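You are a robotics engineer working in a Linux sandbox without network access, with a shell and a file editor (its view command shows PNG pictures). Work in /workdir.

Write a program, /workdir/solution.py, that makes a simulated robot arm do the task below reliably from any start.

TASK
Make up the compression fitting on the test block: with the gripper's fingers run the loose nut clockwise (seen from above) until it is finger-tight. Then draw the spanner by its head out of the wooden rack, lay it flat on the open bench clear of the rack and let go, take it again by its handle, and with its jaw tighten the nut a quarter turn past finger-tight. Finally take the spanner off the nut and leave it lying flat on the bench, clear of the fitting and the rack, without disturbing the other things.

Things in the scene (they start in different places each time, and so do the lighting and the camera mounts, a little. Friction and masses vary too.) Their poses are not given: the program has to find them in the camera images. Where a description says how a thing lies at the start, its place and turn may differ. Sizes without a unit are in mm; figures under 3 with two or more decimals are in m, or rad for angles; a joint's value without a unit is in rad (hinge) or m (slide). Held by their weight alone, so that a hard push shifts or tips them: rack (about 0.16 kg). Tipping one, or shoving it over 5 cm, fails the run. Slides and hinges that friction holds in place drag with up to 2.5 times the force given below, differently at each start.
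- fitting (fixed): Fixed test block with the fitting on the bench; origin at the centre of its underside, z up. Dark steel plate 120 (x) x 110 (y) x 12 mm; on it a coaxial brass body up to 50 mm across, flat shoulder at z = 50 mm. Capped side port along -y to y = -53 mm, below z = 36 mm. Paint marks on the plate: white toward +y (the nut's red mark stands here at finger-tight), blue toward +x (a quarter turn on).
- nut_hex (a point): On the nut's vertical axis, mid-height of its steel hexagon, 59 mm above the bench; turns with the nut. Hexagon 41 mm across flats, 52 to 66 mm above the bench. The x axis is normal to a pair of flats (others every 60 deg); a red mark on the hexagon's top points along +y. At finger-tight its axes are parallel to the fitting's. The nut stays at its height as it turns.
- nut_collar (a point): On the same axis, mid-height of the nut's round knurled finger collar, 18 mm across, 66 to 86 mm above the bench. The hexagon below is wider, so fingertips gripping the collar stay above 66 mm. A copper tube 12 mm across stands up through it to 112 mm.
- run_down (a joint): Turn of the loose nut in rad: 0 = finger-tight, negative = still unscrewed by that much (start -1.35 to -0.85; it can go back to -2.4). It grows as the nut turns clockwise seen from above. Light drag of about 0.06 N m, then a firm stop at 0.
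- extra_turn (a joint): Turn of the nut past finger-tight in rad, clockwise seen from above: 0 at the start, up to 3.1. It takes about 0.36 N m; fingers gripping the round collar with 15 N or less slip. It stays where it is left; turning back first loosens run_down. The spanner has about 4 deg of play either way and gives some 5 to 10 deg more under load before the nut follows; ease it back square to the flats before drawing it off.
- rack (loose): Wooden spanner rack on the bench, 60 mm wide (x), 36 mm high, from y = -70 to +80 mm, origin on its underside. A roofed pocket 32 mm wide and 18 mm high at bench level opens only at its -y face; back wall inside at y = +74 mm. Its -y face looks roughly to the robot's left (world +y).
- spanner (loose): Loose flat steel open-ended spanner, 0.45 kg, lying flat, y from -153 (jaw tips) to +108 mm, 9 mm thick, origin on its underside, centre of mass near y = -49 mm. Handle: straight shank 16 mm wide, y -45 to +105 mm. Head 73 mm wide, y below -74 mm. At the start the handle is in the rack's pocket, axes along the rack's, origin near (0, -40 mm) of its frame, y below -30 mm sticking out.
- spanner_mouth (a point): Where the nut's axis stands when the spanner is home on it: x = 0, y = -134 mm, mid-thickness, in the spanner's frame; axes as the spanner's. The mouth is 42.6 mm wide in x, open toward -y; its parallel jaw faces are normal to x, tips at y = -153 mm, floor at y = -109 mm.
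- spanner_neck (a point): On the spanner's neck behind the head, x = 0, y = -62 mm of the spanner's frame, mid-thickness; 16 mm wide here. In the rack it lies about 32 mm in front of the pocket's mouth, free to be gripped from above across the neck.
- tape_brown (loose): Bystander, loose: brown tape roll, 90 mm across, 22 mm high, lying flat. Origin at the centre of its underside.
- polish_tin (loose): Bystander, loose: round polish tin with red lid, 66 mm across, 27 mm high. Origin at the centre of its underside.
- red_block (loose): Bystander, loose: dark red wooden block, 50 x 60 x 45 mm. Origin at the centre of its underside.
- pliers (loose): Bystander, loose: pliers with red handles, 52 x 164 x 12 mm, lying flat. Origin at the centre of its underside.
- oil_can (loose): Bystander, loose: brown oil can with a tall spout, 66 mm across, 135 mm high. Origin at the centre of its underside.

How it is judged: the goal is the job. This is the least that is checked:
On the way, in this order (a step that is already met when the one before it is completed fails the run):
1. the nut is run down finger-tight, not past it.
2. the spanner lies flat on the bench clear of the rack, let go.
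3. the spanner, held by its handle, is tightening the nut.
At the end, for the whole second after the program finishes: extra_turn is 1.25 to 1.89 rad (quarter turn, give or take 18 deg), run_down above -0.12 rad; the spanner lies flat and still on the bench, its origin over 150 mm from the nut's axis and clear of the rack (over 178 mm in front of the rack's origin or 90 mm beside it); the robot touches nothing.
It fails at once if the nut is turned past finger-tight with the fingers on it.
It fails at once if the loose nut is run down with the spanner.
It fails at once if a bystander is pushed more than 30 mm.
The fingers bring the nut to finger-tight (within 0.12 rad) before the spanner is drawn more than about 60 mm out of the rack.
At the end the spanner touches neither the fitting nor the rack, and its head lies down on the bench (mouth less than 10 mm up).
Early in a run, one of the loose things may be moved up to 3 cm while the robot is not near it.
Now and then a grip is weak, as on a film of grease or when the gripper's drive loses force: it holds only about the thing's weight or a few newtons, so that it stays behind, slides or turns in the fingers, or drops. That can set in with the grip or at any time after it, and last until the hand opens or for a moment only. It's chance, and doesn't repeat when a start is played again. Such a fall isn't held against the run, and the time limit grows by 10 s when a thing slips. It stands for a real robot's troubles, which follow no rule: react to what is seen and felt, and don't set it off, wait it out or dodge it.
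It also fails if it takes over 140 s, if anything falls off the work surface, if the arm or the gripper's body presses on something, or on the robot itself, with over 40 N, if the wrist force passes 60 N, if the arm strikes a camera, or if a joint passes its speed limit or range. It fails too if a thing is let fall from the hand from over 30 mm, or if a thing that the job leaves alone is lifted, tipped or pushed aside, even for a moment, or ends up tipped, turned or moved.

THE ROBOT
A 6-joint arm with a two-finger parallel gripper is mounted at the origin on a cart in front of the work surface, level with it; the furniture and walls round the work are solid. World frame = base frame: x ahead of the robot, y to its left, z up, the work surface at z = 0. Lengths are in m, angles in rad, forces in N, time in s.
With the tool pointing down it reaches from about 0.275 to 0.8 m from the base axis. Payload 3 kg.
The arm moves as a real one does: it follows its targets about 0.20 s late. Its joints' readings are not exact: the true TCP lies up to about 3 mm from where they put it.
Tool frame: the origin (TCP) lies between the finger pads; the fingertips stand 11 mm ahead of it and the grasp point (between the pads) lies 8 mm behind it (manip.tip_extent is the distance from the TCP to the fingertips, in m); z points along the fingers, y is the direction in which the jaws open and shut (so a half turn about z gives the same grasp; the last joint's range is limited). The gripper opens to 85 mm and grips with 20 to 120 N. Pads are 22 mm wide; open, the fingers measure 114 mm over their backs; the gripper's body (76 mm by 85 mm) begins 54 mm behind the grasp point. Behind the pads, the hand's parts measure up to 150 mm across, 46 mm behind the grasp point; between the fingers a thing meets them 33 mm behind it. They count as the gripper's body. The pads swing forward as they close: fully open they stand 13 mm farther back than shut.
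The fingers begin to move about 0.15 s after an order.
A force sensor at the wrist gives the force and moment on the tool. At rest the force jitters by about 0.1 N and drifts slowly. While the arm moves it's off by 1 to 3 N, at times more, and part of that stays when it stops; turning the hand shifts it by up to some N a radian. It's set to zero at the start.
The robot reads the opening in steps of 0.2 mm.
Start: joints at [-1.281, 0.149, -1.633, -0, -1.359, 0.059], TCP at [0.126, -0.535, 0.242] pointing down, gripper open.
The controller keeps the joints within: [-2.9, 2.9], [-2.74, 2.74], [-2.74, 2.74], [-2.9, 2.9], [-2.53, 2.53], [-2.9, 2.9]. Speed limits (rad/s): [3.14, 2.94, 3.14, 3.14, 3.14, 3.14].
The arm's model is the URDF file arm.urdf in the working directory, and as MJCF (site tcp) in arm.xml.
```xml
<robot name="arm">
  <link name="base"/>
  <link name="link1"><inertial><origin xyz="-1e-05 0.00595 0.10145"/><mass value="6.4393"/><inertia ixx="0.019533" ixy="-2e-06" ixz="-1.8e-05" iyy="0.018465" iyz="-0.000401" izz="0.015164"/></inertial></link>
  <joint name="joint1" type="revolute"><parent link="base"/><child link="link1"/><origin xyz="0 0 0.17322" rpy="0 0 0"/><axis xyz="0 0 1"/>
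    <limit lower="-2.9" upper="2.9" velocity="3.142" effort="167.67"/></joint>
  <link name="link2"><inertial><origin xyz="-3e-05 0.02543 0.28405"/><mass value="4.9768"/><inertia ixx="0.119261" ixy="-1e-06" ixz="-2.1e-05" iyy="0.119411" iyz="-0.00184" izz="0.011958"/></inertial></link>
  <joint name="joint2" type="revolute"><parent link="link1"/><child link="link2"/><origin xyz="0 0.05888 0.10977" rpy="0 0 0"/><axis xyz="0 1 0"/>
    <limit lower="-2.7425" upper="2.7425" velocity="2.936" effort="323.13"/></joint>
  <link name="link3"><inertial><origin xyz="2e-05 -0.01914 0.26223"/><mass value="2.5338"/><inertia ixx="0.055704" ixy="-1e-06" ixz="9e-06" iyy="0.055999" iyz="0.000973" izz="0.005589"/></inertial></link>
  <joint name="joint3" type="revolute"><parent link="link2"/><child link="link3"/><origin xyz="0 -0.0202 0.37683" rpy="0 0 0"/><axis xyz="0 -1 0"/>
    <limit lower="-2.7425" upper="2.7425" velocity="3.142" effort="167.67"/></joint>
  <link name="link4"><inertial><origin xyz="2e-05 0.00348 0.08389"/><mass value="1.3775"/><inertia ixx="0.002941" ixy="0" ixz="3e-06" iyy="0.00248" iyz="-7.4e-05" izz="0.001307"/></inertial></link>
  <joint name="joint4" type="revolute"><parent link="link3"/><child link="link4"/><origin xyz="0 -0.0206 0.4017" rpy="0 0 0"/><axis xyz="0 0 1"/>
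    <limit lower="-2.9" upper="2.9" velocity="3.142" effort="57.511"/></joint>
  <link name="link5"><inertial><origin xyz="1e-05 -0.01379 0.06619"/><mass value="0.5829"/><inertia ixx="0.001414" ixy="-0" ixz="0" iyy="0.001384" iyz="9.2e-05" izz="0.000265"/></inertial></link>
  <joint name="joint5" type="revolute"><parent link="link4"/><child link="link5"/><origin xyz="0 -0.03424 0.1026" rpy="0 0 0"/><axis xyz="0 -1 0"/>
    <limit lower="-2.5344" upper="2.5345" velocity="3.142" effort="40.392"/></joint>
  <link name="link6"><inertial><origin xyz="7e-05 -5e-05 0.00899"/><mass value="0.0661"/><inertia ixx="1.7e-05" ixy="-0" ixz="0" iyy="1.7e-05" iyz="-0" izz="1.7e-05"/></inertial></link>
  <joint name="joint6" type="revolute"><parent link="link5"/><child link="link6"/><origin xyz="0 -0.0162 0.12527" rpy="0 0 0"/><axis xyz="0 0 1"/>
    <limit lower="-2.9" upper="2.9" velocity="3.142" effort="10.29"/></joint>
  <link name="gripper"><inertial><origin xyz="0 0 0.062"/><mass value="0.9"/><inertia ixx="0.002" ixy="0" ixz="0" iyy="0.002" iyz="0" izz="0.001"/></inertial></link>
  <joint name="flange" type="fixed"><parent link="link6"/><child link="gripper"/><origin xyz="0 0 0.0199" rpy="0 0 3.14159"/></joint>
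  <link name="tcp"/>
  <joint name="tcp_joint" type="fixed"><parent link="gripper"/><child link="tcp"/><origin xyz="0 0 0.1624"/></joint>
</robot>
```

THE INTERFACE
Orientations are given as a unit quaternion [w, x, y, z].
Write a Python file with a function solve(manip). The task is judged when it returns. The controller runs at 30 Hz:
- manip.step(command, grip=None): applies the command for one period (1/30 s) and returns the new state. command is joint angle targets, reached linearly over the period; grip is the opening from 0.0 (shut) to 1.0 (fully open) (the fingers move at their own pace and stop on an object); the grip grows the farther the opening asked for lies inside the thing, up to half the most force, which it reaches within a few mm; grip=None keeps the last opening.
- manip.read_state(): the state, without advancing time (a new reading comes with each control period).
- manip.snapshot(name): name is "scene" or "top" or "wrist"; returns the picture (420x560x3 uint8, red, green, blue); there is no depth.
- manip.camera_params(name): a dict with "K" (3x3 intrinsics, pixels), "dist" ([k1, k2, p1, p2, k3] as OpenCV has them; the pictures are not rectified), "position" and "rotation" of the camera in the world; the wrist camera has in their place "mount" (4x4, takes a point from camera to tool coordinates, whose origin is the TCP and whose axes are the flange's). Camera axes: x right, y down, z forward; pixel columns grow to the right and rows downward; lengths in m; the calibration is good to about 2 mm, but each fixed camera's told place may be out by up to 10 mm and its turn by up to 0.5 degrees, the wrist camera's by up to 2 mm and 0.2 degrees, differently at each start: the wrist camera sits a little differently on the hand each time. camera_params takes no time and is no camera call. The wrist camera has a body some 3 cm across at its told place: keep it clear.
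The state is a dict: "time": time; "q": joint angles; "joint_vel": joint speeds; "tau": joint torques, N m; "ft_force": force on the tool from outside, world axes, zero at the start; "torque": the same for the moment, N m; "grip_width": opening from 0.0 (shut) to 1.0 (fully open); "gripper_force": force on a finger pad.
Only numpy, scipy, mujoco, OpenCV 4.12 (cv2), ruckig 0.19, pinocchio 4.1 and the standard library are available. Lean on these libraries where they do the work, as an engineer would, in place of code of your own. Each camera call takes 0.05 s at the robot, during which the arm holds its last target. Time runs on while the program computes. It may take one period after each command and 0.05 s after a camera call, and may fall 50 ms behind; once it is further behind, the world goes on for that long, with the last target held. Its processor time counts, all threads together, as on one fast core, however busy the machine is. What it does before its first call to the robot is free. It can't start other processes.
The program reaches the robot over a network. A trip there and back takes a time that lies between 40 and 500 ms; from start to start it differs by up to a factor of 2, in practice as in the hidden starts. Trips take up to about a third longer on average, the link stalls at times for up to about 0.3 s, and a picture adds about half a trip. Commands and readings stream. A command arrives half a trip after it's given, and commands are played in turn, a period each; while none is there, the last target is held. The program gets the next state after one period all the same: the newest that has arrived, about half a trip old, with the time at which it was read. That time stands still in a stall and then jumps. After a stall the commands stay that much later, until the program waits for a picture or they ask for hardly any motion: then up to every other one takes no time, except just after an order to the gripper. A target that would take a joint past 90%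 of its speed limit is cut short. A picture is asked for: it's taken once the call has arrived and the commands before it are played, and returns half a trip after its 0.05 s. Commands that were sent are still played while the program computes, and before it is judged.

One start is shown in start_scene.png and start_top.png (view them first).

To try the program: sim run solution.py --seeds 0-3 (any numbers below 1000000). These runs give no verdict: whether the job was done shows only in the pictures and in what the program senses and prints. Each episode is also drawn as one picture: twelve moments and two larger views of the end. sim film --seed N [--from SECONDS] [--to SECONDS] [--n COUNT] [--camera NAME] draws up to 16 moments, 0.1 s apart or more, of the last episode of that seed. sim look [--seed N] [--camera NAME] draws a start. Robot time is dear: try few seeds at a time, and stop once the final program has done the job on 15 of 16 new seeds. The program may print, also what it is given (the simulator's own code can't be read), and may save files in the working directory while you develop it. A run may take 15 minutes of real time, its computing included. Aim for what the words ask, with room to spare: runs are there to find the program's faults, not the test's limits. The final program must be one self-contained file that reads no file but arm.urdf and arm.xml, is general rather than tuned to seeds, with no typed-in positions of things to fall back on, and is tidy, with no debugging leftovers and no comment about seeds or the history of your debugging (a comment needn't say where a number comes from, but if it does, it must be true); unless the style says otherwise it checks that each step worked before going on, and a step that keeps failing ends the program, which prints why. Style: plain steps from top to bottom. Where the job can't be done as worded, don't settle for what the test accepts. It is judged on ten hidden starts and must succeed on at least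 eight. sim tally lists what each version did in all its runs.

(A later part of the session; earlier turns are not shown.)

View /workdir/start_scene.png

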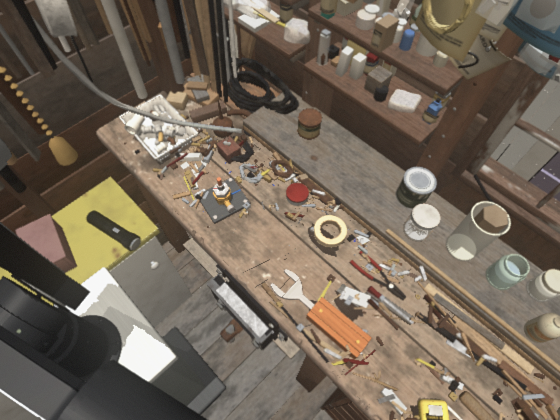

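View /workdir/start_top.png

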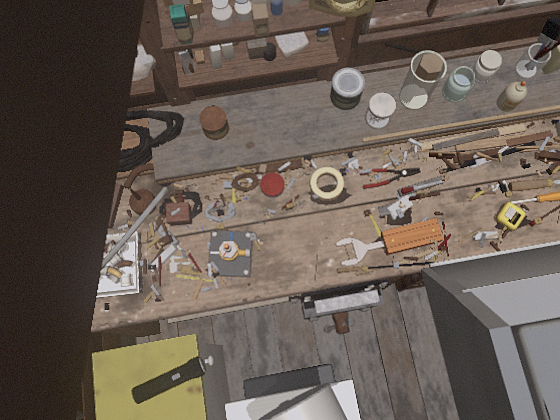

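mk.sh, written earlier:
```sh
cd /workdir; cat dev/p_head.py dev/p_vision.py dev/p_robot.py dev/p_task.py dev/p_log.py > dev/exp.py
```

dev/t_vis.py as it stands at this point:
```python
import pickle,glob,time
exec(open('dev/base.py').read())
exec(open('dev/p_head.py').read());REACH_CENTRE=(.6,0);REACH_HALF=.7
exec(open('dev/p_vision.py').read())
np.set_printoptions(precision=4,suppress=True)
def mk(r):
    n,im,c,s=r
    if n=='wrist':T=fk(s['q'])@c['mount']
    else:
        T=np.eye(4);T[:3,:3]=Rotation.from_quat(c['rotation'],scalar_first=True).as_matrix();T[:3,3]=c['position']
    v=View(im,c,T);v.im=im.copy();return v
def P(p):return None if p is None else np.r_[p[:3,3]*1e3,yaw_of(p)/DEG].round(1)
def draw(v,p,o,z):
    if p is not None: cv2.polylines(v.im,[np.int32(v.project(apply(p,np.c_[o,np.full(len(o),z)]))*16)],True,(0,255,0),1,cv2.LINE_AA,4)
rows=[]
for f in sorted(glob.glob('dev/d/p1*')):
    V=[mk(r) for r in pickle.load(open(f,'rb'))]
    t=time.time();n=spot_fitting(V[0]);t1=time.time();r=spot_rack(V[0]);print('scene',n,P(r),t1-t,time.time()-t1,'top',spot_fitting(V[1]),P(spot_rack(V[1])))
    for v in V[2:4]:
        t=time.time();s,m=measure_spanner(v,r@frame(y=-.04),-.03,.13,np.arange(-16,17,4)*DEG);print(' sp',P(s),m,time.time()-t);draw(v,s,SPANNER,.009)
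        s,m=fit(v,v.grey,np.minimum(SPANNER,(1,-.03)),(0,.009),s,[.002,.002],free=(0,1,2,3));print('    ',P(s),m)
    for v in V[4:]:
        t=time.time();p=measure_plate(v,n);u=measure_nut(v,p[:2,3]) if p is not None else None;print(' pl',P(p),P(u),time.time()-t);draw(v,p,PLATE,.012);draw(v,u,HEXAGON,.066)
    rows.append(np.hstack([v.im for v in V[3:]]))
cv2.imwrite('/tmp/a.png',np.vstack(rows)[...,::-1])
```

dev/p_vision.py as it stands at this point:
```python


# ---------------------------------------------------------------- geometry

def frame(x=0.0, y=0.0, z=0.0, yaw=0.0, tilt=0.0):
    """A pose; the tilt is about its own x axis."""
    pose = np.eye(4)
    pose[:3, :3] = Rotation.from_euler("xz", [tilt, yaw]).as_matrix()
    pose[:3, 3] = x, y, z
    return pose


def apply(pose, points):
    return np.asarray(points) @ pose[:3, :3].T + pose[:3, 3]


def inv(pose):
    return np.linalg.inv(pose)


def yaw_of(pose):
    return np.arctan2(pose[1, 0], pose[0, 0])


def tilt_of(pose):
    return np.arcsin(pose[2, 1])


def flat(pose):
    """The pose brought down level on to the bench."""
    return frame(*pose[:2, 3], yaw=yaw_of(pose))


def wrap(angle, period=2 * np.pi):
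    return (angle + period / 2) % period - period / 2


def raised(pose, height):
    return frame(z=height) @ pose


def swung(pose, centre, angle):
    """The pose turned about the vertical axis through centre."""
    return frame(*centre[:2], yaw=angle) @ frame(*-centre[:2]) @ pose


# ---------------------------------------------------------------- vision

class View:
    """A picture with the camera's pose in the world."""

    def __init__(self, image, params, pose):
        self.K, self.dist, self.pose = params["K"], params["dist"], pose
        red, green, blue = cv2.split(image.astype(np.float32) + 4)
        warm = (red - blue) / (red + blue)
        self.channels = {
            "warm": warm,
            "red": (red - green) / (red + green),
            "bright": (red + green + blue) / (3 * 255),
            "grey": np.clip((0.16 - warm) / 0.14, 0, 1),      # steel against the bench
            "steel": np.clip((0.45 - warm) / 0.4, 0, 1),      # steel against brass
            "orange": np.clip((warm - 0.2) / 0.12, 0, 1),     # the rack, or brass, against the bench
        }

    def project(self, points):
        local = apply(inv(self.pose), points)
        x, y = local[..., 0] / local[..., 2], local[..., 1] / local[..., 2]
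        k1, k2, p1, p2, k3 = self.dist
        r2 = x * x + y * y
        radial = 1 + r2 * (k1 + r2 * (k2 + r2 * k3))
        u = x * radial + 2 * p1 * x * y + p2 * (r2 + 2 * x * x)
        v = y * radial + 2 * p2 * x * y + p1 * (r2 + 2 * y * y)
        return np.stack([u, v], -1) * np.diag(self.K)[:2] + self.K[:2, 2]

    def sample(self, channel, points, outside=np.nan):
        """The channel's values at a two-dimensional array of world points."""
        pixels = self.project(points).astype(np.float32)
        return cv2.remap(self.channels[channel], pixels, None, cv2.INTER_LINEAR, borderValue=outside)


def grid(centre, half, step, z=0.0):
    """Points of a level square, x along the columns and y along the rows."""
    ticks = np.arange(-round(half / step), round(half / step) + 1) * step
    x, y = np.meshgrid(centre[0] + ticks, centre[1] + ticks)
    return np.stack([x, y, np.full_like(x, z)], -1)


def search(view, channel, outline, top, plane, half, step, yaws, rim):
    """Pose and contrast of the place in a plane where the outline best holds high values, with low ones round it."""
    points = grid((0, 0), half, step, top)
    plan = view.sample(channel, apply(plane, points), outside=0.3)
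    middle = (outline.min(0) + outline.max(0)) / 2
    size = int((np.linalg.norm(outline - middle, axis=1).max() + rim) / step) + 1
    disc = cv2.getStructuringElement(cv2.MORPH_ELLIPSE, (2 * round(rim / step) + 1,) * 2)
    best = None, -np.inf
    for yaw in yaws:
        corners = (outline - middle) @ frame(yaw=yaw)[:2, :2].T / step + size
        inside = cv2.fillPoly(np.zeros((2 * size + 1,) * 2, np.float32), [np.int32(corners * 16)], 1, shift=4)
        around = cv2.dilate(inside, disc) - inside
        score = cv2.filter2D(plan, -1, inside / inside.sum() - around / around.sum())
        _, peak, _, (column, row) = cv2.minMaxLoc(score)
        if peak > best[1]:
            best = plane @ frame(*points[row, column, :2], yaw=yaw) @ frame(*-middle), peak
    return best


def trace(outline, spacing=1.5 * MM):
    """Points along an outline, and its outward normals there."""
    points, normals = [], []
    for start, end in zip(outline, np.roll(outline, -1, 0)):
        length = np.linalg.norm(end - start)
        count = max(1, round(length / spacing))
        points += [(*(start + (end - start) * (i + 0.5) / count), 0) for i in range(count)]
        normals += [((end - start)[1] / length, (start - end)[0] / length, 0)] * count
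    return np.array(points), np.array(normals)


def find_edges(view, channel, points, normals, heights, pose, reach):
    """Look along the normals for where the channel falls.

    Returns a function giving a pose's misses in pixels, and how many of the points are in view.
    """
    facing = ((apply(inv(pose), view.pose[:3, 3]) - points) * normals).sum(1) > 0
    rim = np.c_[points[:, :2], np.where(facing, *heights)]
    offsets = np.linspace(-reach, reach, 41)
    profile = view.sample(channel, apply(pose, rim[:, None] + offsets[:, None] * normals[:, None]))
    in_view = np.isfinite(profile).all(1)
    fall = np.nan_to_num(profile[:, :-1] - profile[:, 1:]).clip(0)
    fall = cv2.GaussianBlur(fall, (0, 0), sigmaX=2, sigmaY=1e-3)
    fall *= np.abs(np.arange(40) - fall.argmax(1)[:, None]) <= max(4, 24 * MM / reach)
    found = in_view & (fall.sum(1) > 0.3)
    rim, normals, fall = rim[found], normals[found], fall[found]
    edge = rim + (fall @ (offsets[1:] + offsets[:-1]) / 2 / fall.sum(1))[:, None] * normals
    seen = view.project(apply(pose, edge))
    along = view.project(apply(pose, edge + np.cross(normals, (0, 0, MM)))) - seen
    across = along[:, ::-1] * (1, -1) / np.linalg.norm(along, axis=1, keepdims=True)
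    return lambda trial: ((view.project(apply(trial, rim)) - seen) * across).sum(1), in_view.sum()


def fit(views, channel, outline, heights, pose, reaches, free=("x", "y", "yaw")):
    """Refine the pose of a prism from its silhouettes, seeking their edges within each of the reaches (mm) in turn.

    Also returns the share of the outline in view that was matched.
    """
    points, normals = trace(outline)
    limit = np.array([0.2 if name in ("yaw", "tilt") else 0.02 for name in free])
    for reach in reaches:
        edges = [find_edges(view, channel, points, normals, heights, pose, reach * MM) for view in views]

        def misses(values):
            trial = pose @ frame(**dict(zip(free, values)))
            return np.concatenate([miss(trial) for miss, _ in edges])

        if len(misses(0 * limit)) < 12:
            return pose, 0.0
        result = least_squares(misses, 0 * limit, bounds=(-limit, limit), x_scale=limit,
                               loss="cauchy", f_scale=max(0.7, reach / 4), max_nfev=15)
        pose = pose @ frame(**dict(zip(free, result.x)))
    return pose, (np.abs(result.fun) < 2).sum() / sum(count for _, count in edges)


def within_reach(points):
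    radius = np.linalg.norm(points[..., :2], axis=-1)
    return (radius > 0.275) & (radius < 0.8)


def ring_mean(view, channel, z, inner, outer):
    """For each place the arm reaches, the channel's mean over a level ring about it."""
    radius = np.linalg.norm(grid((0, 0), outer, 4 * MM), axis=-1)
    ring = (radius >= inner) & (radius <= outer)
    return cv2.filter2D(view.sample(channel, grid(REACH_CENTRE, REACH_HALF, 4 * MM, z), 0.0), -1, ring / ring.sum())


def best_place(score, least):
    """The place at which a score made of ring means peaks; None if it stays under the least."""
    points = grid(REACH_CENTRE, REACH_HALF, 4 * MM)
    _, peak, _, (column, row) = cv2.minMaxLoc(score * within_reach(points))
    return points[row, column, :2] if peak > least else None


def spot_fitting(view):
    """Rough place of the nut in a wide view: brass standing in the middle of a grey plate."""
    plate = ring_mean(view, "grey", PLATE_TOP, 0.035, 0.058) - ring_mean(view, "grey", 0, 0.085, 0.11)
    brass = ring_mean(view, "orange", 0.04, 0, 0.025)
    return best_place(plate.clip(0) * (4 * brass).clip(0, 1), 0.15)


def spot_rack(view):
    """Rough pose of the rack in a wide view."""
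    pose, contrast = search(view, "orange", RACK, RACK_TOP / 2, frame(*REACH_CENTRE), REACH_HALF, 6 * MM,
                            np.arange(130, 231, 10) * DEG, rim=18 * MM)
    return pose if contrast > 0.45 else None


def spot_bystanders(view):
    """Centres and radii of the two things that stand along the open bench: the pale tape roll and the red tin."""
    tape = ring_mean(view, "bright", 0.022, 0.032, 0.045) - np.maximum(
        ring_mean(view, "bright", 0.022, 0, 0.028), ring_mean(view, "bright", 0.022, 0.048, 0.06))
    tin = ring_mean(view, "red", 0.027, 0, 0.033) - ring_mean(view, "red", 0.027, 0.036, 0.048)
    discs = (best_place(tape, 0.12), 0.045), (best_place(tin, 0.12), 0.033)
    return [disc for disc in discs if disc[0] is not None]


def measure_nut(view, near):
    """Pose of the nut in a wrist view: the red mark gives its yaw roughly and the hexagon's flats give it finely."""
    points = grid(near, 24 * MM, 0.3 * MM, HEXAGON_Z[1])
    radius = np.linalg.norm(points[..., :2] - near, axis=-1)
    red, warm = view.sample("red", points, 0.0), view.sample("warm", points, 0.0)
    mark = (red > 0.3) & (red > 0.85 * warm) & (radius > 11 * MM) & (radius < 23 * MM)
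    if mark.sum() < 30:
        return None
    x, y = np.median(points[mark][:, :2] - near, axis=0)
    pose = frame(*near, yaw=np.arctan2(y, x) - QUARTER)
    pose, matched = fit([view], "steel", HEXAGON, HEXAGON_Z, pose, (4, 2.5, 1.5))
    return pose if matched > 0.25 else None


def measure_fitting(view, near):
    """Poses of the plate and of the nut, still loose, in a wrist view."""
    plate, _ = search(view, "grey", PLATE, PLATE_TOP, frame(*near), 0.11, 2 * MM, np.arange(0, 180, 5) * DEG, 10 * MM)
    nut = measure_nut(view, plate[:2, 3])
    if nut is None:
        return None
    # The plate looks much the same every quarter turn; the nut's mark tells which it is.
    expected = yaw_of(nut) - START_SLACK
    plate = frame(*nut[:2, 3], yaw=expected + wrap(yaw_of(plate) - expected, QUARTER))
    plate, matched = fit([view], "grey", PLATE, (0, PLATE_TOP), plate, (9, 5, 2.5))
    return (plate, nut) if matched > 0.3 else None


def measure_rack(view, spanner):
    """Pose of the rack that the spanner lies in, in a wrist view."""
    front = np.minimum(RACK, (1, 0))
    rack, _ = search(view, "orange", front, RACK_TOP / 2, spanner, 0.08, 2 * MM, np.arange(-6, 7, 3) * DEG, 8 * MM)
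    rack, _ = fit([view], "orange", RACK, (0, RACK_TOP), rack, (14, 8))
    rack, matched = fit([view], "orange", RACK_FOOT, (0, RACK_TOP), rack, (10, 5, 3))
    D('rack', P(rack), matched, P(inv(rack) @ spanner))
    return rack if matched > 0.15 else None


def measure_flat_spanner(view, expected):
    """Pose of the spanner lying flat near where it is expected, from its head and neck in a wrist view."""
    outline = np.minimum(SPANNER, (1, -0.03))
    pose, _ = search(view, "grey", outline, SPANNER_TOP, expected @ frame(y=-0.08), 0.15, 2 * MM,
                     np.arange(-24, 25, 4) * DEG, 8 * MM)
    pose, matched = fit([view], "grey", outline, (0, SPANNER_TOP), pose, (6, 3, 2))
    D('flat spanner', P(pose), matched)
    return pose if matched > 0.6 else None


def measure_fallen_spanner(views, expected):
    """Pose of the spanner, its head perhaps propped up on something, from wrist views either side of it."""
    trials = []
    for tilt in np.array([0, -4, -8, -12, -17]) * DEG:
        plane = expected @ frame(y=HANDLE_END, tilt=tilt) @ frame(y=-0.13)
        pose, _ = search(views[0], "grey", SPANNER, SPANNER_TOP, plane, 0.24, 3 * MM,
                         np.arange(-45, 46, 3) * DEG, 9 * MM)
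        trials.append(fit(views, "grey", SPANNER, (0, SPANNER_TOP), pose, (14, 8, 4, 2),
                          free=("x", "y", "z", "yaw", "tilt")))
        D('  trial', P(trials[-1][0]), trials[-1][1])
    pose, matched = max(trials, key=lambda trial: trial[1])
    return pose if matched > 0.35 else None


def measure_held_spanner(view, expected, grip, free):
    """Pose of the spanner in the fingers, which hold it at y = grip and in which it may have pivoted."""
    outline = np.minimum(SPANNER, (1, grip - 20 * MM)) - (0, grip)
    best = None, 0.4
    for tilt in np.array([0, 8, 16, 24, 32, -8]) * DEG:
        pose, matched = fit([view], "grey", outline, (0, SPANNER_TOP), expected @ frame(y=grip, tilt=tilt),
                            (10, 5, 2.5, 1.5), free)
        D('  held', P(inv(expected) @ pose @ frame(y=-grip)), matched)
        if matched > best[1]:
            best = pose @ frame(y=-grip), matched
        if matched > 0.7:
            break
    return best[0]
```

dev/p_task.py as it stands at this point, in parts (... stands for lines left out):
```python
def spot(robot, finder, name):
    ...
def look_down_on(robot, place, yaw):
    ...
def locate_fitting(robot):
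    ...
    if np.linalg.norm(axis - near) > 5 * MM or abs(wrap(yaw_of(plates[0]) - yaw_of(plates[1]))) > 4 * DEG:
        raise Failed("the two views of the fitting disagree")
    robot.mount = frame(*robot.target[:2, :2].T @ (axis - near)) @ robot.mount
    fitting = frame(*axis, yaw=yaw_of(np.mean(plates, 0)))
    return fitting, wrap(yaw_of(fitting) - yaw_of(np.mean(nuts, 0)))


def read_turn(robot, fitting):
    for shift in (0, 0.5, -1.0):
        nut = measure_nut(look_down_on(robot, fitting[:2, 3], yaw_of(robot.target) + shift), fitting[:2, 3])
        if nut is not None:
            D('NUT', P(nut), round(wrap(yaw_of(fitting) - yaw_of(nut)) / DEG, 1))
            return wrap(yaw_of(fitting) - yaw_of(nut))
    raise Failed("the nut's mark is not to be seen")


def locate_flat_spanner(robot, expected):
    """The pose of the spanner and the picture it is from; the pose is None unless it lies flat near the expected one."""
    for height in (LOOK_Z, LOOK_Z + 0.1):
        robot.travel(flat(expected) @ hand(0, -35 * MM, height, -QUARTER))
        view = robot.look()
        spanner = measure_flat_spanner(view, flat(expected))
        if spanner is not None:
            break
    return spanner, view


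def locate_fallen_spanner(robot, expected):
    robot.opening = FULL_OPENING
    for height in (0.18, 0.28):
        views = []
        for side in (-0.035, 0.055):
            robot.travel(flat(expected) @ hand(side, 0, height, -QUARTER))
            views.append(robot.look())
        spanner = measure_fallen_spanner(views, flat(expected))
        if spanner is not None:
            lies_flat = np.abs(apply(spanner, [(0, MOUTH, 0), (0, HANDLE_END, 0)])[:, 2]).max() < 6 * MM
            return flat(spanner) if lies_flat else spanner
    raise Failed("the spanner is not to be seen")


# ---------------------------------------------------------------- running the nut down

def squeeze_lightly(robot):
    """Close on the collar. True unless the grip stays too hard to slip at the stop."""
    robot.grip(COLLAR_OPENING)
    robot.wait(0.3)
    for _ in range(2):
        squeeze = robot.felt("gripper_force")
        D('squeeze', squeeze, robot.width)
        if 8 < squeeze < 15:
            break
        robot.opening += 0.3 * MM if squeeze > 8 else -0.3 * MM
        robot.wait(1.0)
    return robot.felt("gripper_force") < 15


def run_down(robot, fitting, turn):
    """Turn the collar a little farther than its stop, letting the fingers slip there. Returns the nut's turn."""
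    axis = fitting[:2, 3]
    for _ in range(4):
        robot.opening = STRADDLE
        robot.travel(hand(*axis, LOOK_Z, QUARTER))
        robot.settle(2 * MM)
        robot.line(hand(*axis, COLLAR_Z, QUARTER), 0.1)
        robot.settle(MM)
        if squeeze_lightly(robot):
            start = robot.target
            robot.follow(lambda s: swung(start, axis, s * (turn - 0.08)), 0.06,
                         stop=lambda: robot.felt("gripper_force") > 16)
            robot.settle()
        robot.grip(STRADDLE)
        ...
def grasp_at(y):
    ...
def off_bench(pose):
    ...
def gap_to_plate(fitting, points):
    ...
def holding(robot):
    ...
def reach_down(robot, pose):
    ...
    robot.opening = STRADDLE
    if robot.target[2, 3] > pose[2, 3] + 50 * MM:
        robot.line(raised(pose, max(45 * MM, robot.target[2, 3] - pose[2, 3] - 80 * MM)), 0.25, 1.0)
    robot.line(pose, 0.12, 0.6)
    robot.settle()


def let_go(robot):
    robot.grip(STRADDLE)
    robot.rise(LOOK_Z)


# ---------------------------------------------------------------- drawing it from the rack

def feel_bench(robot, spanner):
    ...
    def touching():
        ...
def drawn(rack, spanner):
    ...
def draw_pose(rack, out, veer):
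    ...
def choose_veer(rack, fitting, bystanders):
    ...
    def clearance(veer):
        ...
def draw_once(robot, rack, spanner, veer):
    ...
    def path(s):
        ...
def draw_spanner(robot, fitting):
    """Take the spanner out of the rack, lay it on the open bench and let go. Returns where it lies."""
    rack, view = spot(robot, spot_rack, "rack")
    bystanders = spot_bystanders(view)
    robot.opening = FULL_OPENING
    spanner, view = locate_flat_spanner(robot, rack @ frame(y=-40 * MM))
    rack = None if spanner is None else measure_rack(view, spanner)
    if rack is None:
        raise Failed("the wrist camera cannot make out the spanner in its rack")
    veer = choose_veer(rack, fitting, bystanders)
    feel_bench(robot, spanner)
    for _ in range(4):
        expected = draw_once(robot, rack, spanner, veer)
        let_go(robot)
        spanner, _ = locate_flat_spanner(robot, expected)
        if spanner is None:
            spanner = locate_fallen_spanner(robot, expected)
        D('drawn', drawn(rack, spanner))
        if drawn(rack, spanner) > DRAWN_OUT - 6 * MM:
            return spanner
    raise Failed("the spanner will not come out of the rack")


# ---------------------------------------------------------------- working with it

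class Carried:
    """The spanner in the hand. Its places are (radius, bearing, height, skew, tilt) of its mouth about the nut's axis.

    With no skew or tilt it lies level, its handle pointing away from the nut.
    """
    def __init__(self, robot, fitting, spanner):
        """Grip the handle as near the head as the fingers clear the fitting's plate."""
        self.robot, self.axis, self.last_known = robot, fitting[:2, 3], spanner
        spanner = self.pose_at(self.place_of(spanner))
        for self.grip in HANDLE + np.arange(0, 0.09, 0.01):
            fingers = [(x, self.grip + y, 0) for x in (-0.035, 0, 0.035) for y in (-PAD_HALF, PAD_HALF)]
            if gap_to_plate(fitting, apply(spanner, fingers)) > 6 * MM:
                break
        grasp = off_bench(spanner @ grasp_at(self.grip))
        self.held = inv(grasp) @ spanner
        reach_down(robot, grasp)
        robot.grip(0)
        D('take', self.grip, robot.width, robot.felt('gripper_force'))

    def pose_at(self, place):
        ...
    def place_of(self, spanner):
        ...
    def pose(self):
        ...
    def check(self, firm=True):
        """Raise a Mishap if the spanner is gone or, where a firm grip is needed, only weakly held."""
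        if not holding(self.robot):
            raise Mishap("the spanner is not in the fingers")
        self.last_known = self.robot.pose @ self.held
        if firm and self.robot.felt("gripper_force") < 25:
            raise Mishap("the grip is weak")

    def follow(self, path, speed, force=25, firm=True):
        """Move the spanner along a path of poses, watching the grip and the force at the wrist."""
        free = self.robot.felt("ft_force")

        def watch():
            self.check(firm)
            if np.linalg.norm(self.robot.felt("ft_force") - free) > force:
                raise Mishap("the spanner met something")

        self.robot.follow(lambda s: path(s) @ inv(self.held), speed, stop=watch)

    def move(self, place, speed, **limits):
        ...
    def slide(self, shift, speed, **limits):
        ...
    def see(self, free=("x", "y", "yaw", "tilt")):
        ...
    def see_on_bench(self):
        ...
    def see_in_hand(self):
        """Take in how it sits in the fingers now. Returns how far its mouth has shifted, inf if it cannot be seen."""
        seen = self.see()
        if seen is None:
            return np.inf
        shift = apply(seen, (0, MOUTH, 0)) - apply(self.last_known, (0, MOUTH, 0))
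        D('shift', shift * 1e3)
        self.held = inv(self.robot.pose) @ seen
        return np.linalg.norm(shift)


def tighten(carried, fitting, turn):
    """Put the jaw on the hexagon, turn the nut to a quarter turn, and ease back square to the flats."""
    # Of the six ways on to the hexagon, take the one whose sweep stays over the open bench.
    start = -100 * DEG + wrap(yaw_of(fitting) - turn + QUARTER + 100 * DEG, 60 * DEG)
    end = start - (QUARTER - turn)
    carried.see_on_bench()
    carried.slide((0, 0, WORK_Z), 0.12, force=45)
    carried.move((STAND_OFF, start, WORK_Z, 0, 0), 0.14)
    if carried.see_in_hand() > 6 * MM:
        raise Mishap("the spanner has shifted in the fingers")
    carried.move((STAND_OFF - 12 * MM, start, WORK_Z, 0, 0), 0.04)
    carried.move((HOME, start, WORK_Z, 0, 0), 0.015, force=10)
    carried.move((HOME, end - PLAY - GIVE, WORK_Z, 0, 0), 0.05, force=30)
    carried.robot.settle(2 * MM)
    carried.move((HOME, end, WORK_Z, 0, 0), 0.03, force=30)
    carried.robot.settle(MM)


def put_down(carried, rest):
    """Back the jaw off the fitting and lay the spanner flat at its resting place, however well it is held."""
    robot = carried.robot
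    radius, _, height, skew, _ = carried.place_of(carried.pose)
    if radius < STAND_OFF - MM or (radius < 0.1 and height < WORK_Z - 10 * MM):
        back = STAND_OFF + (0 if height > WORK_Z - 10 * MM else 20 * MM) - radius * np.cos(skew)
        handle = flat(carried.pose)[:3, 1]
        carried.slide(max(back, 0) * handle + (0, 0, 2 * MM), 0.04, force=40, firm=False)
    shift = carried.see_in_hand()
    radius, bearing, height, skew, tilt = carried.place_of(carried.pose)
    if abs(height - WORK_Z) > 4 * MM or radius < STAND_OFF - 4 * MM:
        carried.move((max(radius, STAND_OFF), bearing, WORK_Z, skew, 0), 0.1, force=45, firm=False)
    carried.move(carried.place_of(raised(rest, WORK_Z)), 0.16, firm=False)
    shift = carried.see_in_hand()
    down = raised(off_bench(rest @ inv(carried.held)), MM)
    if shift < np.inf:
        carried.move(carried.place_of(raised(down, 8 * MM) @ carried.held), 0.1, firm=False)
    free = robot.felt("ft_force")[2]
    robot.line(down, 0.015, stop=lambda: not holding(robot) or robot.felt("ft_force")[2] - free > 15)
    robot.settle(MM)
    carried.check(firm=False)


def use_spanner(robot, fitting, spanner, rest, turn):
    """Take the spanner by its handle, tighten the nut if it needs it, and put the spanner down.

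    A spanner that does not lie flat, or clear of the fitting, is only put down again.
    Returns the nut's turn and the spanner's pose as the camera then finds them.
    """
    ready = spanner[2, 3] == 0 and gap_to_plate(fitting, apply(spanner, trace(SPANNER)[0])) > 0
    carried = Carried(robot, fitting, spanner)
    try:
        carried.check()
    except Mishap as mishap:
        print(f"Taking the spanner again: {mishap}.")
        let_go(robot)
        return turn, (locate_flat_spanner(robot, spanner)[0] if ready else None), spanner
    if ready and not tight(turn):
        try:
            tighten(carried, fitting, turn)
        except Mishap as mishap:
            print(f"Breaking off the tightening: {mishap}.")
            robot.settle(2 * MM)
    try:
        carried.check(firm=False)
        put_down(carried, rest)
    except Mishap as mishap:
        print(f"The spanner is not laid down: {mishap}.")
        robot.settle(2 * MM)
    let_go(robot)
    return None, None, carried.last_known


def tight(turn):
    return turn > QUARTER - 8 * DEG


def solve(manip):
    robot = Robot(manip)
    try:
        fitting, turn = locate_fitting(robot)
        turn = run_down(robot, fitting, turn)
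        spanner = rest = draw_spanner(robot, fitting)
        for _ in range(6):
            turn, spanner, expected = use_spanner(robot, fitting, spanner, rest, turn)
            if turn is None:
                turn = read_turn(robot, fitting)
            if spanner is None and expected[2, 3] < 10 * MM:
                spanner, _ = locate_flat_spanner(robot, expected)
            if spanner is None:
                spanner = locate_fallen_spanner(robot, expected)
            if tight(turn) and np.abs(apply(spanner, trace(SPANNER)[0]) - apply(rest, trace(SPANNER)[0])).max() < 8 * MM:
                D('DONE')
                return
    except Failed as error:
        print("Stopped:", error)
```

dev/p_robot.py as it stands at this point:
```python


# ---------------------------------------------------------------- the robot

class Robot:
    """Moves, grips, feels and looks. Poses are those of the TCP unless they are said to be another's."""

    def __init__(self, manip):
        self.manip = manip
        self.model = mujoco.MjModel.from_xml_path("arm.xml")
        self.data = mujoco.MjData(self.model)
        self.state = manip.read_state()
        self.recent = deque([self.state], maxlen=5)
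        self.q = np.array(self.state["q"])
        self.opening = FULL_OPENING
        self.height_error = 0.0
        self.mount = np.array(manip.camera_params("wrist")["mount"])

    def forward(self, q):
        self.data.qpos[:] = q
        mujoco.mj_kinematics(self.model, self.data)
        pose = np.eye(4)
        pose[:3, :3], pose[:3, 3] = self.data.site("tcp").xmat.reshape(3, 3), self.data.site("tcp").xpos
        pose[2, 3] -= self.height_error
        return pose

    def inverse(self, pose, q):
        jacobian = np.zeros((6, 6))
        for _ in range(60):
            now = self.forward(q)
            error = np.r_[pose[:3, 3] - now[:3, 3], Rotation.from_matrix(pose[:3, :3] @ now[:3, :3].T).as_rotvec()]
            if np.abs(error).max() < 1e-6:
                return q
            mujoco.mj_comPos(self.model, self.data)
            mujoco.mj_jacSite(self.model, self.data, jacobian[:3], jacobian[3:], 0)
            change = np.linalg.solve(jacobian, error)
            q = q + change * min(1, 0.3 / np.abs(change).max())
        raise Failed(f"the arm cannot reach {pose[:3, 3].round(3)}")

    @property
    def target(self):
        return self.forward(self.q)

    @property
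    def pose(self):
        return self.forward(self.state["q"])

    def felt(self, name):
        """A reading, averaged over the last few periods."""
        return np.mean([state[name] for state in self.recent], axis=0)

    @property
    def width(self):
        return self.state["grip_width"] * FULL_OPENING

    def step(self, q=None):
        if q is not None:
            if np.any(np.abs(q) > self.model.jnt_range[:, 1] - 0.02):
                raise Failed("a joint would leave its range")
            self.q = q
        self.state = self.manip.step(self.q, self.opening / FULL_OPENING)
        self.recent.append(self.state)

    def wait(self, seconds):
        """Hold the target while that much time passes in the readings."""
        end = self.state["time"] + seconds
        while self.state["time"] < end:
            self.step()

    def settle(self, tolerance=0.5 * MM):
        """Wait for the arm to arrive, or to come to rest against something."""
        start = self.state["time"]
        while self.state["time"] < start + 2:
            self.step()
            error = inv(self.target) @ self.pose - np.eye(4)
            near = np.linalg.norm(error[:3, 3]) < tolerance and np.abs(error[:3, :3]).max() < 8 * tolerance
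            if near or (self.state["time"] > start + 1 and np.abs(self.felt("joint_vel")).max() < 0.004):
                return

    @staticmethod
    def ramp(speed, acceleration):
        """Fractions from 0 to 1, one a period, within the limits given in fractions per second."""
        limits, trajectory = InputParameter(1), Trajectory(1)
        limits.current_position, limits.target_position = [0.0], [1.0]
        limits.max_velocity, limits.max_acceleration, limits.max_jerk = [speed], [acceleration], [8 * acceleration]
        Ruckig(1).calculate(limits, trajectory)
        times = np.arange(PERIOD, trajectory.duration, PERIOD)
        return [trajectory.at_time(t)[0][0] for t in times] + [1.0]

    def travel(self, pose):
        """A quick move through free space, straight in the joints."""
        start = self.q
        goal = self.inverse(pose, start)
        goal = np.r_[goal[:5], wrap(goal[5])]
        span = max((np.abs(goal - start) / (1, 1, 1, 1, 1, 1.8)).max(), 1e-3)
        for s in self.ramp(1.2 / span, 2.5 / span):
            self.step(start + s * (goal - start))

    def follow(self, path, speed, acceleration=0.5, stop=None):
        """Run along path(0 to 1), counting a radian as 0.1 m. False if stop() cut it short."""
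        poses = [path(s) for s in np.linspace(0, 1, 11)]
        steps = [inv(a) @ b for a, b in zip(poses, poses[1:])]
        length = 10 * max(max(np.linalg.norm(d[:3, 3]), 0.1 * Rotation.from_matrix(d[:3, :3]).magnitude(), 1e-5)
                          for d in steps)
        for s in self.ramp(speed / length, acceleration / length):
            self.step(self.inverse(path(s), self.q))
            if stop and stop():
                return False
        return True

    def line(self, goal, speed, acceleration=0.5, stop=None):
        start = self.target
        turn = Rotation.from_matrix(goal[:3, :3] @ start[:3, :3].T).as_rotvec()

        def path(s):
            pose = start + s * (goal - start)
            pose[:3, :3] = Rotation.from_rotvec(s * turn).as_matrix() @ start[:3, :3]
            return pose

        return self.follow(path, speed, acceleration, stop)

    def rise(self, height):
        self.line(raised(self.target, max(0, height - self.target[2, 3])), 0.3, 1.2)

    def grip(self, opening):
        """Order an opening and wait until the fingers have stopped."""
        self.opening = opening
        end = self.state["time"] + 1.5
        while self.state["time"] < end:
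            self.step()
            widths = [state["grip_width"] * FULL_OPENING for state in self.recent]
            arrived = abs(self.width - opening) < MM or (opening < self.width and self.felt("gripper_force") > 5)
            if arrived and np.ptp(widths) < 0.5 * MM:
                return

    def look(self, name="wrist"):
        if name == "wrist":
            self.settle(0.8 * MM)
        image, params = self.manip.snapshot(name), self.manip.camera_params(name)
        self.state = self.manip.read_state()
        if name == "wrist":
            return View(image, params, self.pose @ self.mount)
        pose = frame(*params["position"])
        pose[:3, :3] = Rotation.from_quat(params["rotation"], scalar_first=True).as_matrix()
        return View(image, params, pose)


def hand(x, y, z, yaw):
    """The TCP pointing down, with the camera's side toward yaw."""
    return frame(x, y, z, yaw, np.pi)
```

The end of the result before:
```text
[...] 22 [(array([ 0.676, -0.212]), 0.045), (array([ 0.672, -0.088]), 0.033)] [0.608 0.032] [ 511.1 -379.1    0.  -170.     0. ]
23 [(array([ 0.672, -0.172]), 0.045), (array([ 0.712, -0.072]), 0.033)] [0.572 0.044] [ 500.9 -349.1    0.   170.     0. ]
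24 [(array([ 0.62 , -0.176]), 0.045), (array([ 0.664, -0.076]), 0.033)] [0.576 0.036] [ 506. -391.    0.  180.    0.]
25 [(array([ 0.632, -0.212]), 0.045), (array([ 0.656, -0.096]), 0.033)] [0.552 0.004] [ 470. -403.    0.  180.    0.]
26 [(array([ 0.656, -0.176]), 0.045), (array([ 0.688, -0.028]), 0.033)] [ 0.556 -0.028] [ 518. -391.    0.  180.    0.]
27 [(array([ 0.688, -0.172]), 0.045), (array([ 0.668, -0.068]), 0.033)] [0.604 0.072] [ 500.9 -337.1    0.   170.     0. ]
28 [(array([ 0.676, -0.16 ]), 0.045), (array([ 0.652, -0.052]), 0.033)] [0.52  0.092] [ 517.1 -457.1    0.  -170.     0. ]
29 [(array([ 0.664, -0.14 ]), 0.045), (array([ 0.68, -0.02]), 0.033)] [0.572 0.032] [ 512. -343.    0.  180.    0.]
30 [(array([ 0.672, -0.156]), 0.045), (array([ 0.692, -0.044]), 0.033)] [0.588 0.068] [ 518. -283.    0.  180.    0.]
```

```bash
cd /workdir; python - <<'E'
s=open('dev/p_vision.py').read()
a=s.index('def measure_nut');b=s.index('def measure_fitting')
s=s[:a]+'''def measure_mark(view, near):
    """Rough yaw of the nut in a wrist view, from its red mark."""
    points = grid(near, 24 * MM, 0.3 * MM, HEXAGON_Z[1])
    radius = np.linalg.norm(points[..., :2] - near, axis=-1)
    red, warm = view.sample("red", points, 0.0), view.sample("warm", points, 0.0)
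    mark = (red > 0.3) & (red > 0.85 * warm) & (radius > 11 * MM) & (radius < 23 * MM)
    if mark.sum() < 30:
        return None
    x, y = np.median(points[mark][:, :2] - near, axis=0)
    return np.arctan2(y, x) - QUARTER


def measure_nut(view, near):
    """Pose of the nut in a wrist view, from the hexagon's flats."""
    yaw = measure_mark(view, near)
    if yaw is None:
        return None
    pose, matched = fit([view], "steel", HEXAGON, HEXAGON_Z, frame(*near, yaw=yaw), (4, 2.5, 1.5))
    return pose if matched > 0.25 else None


'''+s[b:]
open('dev/p_vision.py','w').write(s)

s=open('dev/p_task.py').read()
a=s.index('def read_turn');b=s.index('# ---------------------------------------------------------------- running')
s=s[:a]+'''def read_turn(robot, fitting):
    """The nut's turn: by its flats where they bear out its mark, by the mark alone where they are hidden."""
    axis = fitting[:2, 3]
    for shift in (0, 0.5, -1.0):
        view = look_down_on(robot, axis, yaw_of(robot.target) + shift)
        yaw, nut = measure_mark(view, axis), measure_nut(view, axis)
        if yaw is not None:
            D('NUT', P(nut), round(wrap(yaw_of(fitting) - yaw) / DEG, 1), nut is not None and round(wrap(yaw_of(fitting) - yaw_of(nut)) / DEG, 1))
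            if nut is not None and abs(wrap(yaw_of(nut) - yaw)) < 8 * DEG:
                yaw = yaw_of(nut)
            return wrap(yaw_of(fitting) - yaw)
    raise Failed("the nut's mark is not to be seen")


def look_at_head(robot, spanner):
    robot.travel(flat(spanner) @ hand(0, -35 * MM, LOOK_Z, -QUARTER))
    return robot.look()


def locate_spanner(robot, expected, fell=False):
    """The spanner's pose. One view does where it was laid flat; otherwise two show whether it leans on something."""
    if not fell:
        spanner = measure_flat_spanner(look_at_head(robot, expected), flat(expected))
        if spanner is not None:
            return spanner
    robot.opening = FULL_OPENING
    for height in (0.18, 0.28):
        views = []
        for side in (-0.035, 0.055):
            robot.travel(flat(expected) @ hand(side, 0, height, -QUARTER))
            views.append(robot.look())
        spanner = measure_fallen_spanner(views, flat(expected))
        if spanner is not None:
            lies_flat = np.abs(apply(spanner, [(0, MOUTH, 0), (0, HANDLE_END, 0)])[:, 2]).max() < 7 * MM
            return flat(spanner) if lies_flat else spanner
    raise Failed("the spanner is not to be seen")


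'''+s[b:]
a=s.index('    spanner, view = locate_flat_spanner(robot, rack');b=s.index('# ---------------------------------------------------------------- working')
s=s[:a]+'''    for _ in range(2):
        expected = rack @ frame(y=-40 * MM)
        view = look_at_head(robot, expected)
        spanner = measure_flat_spanner(view, expected)
        rack = None if spanner is None else measure_rack(view, spanner)
        if rack is not None:
            break
        robot.rise(0.3)
        rack, _ = spot(robot, spot_rack, "rack")
    else:
        raise Failed("the wrist camera cannot make out the spanner in its rack")
    veer = choose_veer(rack, fitting, bystanders)
    feel_bench(robot, spanner)
    for _ in range(4):
        expected = draw_once(robot, rack, spanner, veer)
        let_go(robot)
        spanner = locate_spanner(robot, expected)
        D('drawn', drawn(rack, spanner))
        if drawn(rack, spanner) > DRAWN_OUT - 6 * MM:
            return spanner
        print("The spanner stayed behind; drawing it again.")
    raise Failed("the spanner will not come out of the rack")


'''+s[b:]
s=s.replace('''        reach_down(robot, grasp)
        robot.grip(0)
''','''        reach_down(robot, grasp)
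        self.free_force = robot.felt("ft_force")
        robot.grip(0)
''')
s=s.replace('''    def follow(self, path, speed, force=25, firm=True):
        """Move the spanner along a path of poses, watching the grip and the force at the wrist."""
        free = self.robot.felt("ft_force")

        def watch():
            self.check(firm)
            if np.linalg.norm(self.robot.felt("ft_force") - free) > force:''','''    def follow(self, path, speed, force=35, firm=True):
        """Move the spanner along a path of poses, watching the grip and the force at the wrist."""
        def watch():
            self.check(firm)
            if np.linalg.norm(self.robot.felt("ft_force") - self.free_force) > force:''')
s=s.replace('''        seen = self.see()
        if seen is None:''','''        seen = self.see()
        self.free_force = self.robot.felt("ft_force")
        if seen is None:''')
a=s.index('def tighten(')
s=s[:a]+'''def tighten(carried, fitting, turn):
    """Put the jaw on the hexagon, turn the nut to a quarter turn, and ease back square to the flats."""
    # Of the six ways on to the hexagon, take the one whose sweep stays over the open bench.
    start = -100 * DEG + wrap(yaw_of(fitting) - turn + QUARTER + 100 * DEG, 60 * DEG)
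    end = start - (QUARTER - turn)
    carried.see_on_bench()
    carried.slide((0, 0, WORK_Z), 0.12)
    carried.move((STAND_OFF, start, WORK_Z, 0, 0), 0.14)
    if carried.see_in_hand() > 6 * MM:
        raise Mishap("the spanner has shifted in the fingers")
    carried.move((STAND_OFF - 10 * MM, start, WORK_Z, 0, 0), 0.04)
    carried.move((HOME, start, WORK_Z, 0, 0), 0.015, force=10)
    carried.move((HOME, end - PLAY - GIVE, WORK_Z, 0, 0), 0.05)
    carried.robot.settle(2 * MM)
    carried.move((HOME, end, WORK_Z, 0, 0), 0.03)
    carried.robot.settle(MM)


def lay_down(carried, rest):
    """Back the jaw off the fitting and set the spanner flat on the bench at its resting place."""
    robot = carried.robot
    radius, _, height, skew, _ = carried.place_of(carried.pose)
    clear = STAND_OFF if height > WORK_Z - 10 * MM else STAND_OFF + 20 * MM    # lower down, the body is wider
    if radius < clear - MM:
        back = (clear - radius * np.cos(skew)) * flat(carried.pose)[:3, 1]
        carried.slide(back + (0, 0, 2 * MM), 0.04, force=45, firm=False)
        carried.see_in_hand()
    radius, bearing, height, skew, _ = carried.place_of(carried.pose)
    if abs(height - WORK_Z) > 5 * MM:
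        carried.move((radius, bearing, WORK_Z, skew, 0), 0.1, firm=False)
    carried.move(carried.place_of(raised(rest, WORK_Z)), 0.16, firm=False)
    seen = carried.see_in_hand() < np.inf
    down = raised(off_bench(rest @ inv(carried.held)), MM) @ carried.held
    if seen:
        carried.move(carried.place_of(raised(down, 8 * MM)), 0.1, firm=False)
    robot.line(down @ inv(carried.held), 0.015,
               stop=lambda: not holding(robot) or robot.felt("ft_force")[2] - carried.free_force[2] > 15)
    robot.settle(MM)
    carried.check(firm=False)


def put_away(carried, rest):
    """Lay the spanner down, however well it is held. False if it fell from the fingers on the way."""
    for _ in range(3):
        try:
            carried.check(firm=False)
            lay_down(carried, rest)
            return True
        except Mishap as mishap:
            print(f"The spanner is not laid down: {mishap}.")
            carried.robot.settle(2 * MM)
            if not holding(carried.robot):
                return False
            carried.robot.line(raised(carried.robot.pose, 3 * MM), 0.05)
            carried.robot.settle(2 * MM)
    raise Failed("the spanner cannot be laid down")


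def tight(turn):
    return turn > QUARTER - 8 * DEG


def make_up(robot, fitting, rest, turn):
    """Tighten the nut and leave the spanner at its resting place, taking it afresh after any mishap."""
    rim, _ = trace(SPANNER)
    spanner = rest
    for _ in range(6):
        lies_free = spanner[2, 3] == 0 and gap_to_plate(fitting, apply(spanner, rim)) > 0
        carried = Carried(robot, fitting, spanner)
        if not holding(robot) or robot.felt("gripper_force") < 25:
            print("The grip on the handle is poor; taking it again.")
            let_go(robot)
            spanner = locate_spanner(robot, spanner, fell=not lies_free)
            continue
        if lies_free and not tight(turn):    # a spanner that leans on something is first laid flat
            try:
                tighten(carried, fitting, turn)
            except Mishap as mishap:
                print(f"Breaking off the tightening: {mishap}.")
                robot.settle(2 * MM)
        laid = put_away(carried, rest)
        let_go(robot)
        turn = read_turn(robot, fitting)
        spanner = locate_spanner(robot, carried.last_known, fell=not laid)
        if tight(turn) and np.abs(apply(spanner, rim) - apply(rest, rim)).max() < 8 * MM:
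            return turn
    raise Failed("the spanner keeps slipping" if tight(turn) else "the nut will not come to a quarter turn")


def solve(manip):
    robot = Robot(manip)
    try:
        fitting, turn = locate_fitting(robot)
        turn = run_down(robot, fitting, turn)
        rest = draw_spanner(robot, fitting)
        turn = make_up(robot, fitting, rest, turn)
        if turn > QUARTER + 18 * DEG:
            raise Failed(f"the nut is overtightened, {turn / DEG:.0f} degrees past finger-tight")
        print(f"Done: the nut stands {turn / DEG:.0f} degrees past finger-tight and the spanner lies on the bench.")
    except Failed as error:
        print(f"Stopped: {error}.")
'''
s=s.replace('''def let_go(robot):
    robot.grip(STRADDLE)''','''def let_go(robot):
    robot.grip(STRADDLE)''')
open('dev/p_task.py','w').write(s)
E
sh dev/mk.sh; sim run dev/exp.py --seeds 2-3
```

```text
seed 2: ran (59.8 s, 0.49 s of it while the program computed)
  peaks (forces smoothed over 0.04 s; joint_speed as a share of its limit): {'wrist_N': 23.32, 'joint_speed': 0.68}
  printed:
    [3.9] fitting [559.1  59.9   0.  -27.5   0. ] [558.8  62.    0.   37.7   0. ]
    [7.7] fitting [561.   59.4   0.  -27.5   0. ] [559.4  58.5   0.   37.6   0. ]
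    [11.4] squeeze 13.11681979894638 0.017294613583138177
    [17.7] NUT [559.1  60.2   0.  -27.4   0. ] 0.1 -0.1
    [21.4] flat spanner [ 492.4 -380.9    0.   173.7    0. ] 0.9032258064516129
    [21.4] rack [ 487.8 -418.7    0.   174.5    0. ] 0.4195804195804196 [ -1.  -38.    0.   -0.8   0. ]
    [21.4] veer 0.0 0.049211279951192004 [(array([ 0.632, -0.2  ]), 0.045), (array([ 0.656, -0.06 ]), 0.033)]
    [25.5] height error -5.519957117838814e-05
    [29.2] neck 0.01531293911007026 16.261885106563568 [1.007 0.299 7.071]
    [33.0] flat spanner [ 493.2 -381.2    0.   173.5    0. ] 0.9032258064516129
    [33.0] drawn -0.14009153166548188
    The spanner stayed behind; drawing it again.
    [36.8] neck 0.01531293911007026 16.229477047920227 [-1.042  0.682  4.357]
    [41.4] flat spanner [ 493.1 -381.5    0.   173.5    0. ] 0.931899641577061
    [41.4] drawn -0.14044422894852318
    The spanner stayed behind; drawing it again.
    [45.1] neck 0.01531293911007026 16.227983951568604 [-1.031  0.879  4.314]
    [49.8] flat spanner [ 493.2 -381.3    0.   173.4    0. ] 0.9032258064516129
    [49.8] drawn -0.14025504207598677
    The spanner stayed behind; drawing it again.
    [53.6] neck 0.01531293911007026 16.22937923669815 [-1.187  0.909  4.298]
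    [58.3] flat spanner [ 493.  -381.6    0.   173.4    0. ] 0.9354838709677419
    [58.3] drawn -0.14052612016751453
    The spanner stayed behind; drawing it again.
    Stopped: the spanner will not come out of the rack.
    dev/d/r_20455233.pkl
seed 3: ran (59.67 s, 0.41 s of it while the program computed)
  peaks (forces smoothed over 0.04 s; joint_speed as a share of its limit): {'wrist_N': 23.23, 'joint_speed': 0.68}
  printed:
    [4.0] fitting [518.8  63.3   0.   10.7   0. ] [519.7  64.7   0.   75.6   0. ]
    [7.6] fitting [518.9  64.7   0.   12.2   0. ] [519.2  64.7   0.   75.5   0. ]
    [11.5] squeeze 13.08174929022789 0.017294613583138177
    [17.9] NUT [519.3  64.6   0.   10.7   0. ] 0.3 0.7
    [21.6] flat spanner [ 476.4 -371.5    0.   175.9    0. ] 0.921146953405018
    [21.7] rack [ 474.7 -413.1    0.   175.6    0. ] 0.5116772823779193 [  1.4 -41.7   0.    0.3   0. ]
    [21.7] veer 0.0 0.05959571466359458 [(array([ 0.656, -0.188]), 0.045), (array([ 0.668, -0.056]), 0.033)]
    [25.7] height error -5.7103796491323605e-05
    [29.2] neck 0.01531293911007026 15.997385859489441 [-0.522  0.387  2.534]
    [32.8] flat spanner [ 476.4 -371.4    0.   176.     0. ] 0.921146953405018
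    [32.8] drawn -0.13621638100789007
    The spanner stayed behind; drawing it again.
    [36.6] neck 0.01531293911007026 16.210849106311798 [-0.404 -0.986  4.189]
    [41.2] flat spanner [ 476.5 -371.5    0.   176.1    0. ] 0.9169675090252708
    [41.2] drawn -0.1363844594928168
    The spanner stayed behind; drawing it again.
    [45.1] neck 0.01531293911007026 16.064539968967438 [-0.649 -0.001  1.871]
    [49.7] flat spanner [ 476.7 -371.7    0.   176.2    0. ] 0.9175627240143369
    [49.7] drawn -0.13654437023412824
    The spanner stayed behind; drawing it again.
    [53.6] neck 0.01531293911007026 16.207911372184753 [-0.636 -0.809  4.453]
    [58.1] flat spanner [ 476.9 -371.6    0.   176.3    0. ] 0.9139784946236559
    [58.1] drawn -0.13644021157338904
    The spanner stayed behind; drawing it again.
    Stopped: the spanner will not come out of the rack.
    dev/d/r_20456623.pkl
seed 2 drawn, picture: /workdir/pics/film_13_2.png
seed 3 drawn, picture: /workdir/pics/film_13_3.png
2 run
```

```bash
cd /workdir; python - <<'E'
s=open('dev/p_robot.py').read()
a=s.index('    def grip(self');b=s.index('    def look(self')
s=s[:a]+'''    def grip(self, opening):
        """Order an opening and wait until the fingers stand at it or squeeze hard, or have had time to."""
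        self.opening = opening
        end = self.state["time"] + 1.4
        while self.state["time"] < end:
            self.step()
            widths = [state["grip_width"] * FULL_OPENING for state in self.recent]
            arrived = abs(self.width - opening) < MM or (opening < self.width and self.felt("gripper_force") > 40)
            if arrived and np.ptp(widths) < 0.5 * MM:
                return

'''+s[b:]
open('dev/p_robot.py','w').write(s)
E
sh dev/mk.sh; sim run dev/exp.py --seeds 2-3
```

```text
seed 2: ran (72.18 s, 0.57 s of it while the program computed)
  peaks (forces smoothed over 0.04 s; joint_speed as a share of its limit): {'wrist_N': 22.12, 'joint_speed': 0.68}
  printed:
    [3.8] fitting [559.1  59.9   0.  -27.5   0. ] [558.9  62.    0.   37.6   0. ]
    [7.5] fitting [561.   59.4   0.  -27.5   0. ] [559.4  58.5   0.   37.7   0. ]
    [11.3] squeeze 13.138115555047989 0.017294613583138177
    [17.5] NUT [559.1  60.1   0.  -27.4   0. ] 0.1 -0.1
    [21.2] flat spanner [ 492.5 -381.     0.   173.7    0. ] 0.8960573476702509
    [21.3] rack [ 487.9 -418.7    0.   174.5    0. ] 0.4219114219114219 [ -1.  -38.1   0.   -0.8   0. ]
    [21.3] veer 0.0 0.049161624853080364 [(array([ 0.632, -0.2  ]), 0.045), (array([ 0.656, -0.06 ]), 0.033)]
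    [25.3] height error -6.711996850361501e-05
    [29.3] neck 0.0135114168618267 60.81434226036072 [-1.375  0.771 -5.003]
    [38.1] flat spanner [ 507.7 -219.5    0.   174.6    0. ] 0.9605734767025089
    [38.1] drawn 0.022198026569855728
    [41.2] take -0.02 0.013691569086651055 60.61179864406586
    [41.8]   held [-0.   0.2 -2.5  0.1  0. ] 0.8594594594594595
    [45.4]   held [-0.  -0.1  0.1 -0.1  0.3] 0.7945945945945946
    [45.4] shift [ 0.321 -0.038 -0.535]
    [57.4]   held [ 1.4  0.2 -0.1 -0.7 -0.2] 0.6054054054054054
    [57.5]   held [ 1.4  0.2 -0.1 -0.7 -0.3] 0.6054054054054054
    [57.5]   held [ 1.4  0.2  0.2 -0.6 -0.1] 0.6075268817204301
    [57.6]   held [ 1.4  0.2  0.  -0.7 -0.2] 0.6141304347826086
    [57.6]   held [ 1.6  0.3  0.9 -0.8  1. ] 0.5454545454545454
    [57.6]   held [ 1.4  0.2 -0.1 -0.7 -0.2] 0.6054054054054054
    [57.6] shift [-0.273 -0.083  0.589]
    [62.5]   held [-1.6 -0.   0.3  0.9  0.9] 0.8478260869565217
    [62.5] shift [-0.492  0.027 -1.747]
    [68.3] NUT [ 559.1   60.4    0.  -120.6    0. ] 93.5 93.2
    [70.7] flat spanner [ 507.7 -219.5    0.   174.4    0. ] 0.9390681003584229
    Done: the nut stands 93 degrees past finger-tight and the spanner lies on the bench.
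    dev/d/r_20830880.pkl
seed 3: ran (71.39 s, 0.59 s of it while the program computed)
  peaks (forces smoothed over 0.04 s; joint_speed as a share of its limit): {'wrist_N': 23.21, 'joint_speed': 0.68}
  printed:
    [4.0] fitting [518.8  63.3   0.   10.7   0. ] [519.7  64.7   0.   75.6   0. ]
    [7.7] fitting [518.9  64.8   0.   12.2   0. ] [519.2  64.7   0.   75.6   0. ]
    [11.4] squeeze 13.082113534212112 0.017294613583138177
    [17.9] NUT [519.3  64.6   0.   10.7   0. ] 0.1 0.7
    [21.6] flat spanner [ 476.4 -371.5    0.   175.9    0. ] 0.921146953405018
    [21.7] rack [ 474.7 -413.1    0.   175.6    0. ] 0.5116772823779193 [  1.4 -41.7   0.    0.3   0. ]
    [21.7] veer 0.0 0.059607843045140975 [(array([ 0.656, -0.188]), 0.045), (array([ 0.668, -0.056]), 0.033)]
    [25.7] height error -5.568926724938694e-05
    [29.8] neck 0.0135114168618267 60.8781316280365 [-0.857 -0.697 -5.609]
    [38.7] flat spanner [ 490.1 -213.3    0.   175.7    0. ] 0.9530685920577617
    [38.7] drawn 0.022460891788711898
    [41.7] take -0.02 0.013691569086651055 60.60680615901947
    [42.3]   held [-0.2 -0.  -1.   0.  -0. ] 0.9116022099447514
    [45.7]   held [ 0.  -0.   0.2 -0.1  0.5] 0.856353591160221
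    [45.7] shift [ 0.097  0.049 -1.062]
    [57.6]   held [ 0.4  0.2  0.2 -0.2  0.5] 0.6519337016574586
    [57.6]   held [ 0.3  0.2  0.2 -0.2  0.5] 0.6464088397790055
    [57.6]   held [ 0.3  0.2  0.4 -0.2  0.6] 0.6464088397790055
    [57.6]   held [ 0.3  0.2  0.1 -0.2  0.3] 0.6444444444444445
    [57.7]   held [ 0.5  0.3  2.3 -0.3  1.5] 0.6521739130434783
    [57.7]   held [ 0.4  0.2  0.2 -0.2  0.5] 0.6519337016574586
    [57.7] shift [-0.301 -0.32  -1.249]
    [61.7]   held [-0.3 -0.  -0.1  0.2 -0.3] 0.9
    [61.7] shift [-0.317  0.056  0.512]
    [67.5] NUT [519.4  64.8   0.  -80.6   0. ] 91.4 92.1
    [69.8] flat spanner [ 490.4 -213.     0.   175.8    0. ] 0.9530685920577617
    Done: the nut stands 92 degrees past finger-tight and the spanner lies on the bench.
    dev/d/r_20831161.pkl
seed 2 drawn, picture: /workdir/pics/film_15_2.png
seed 3 drawn, picture: /workdir/pics/film_15_3.png
2 run
```

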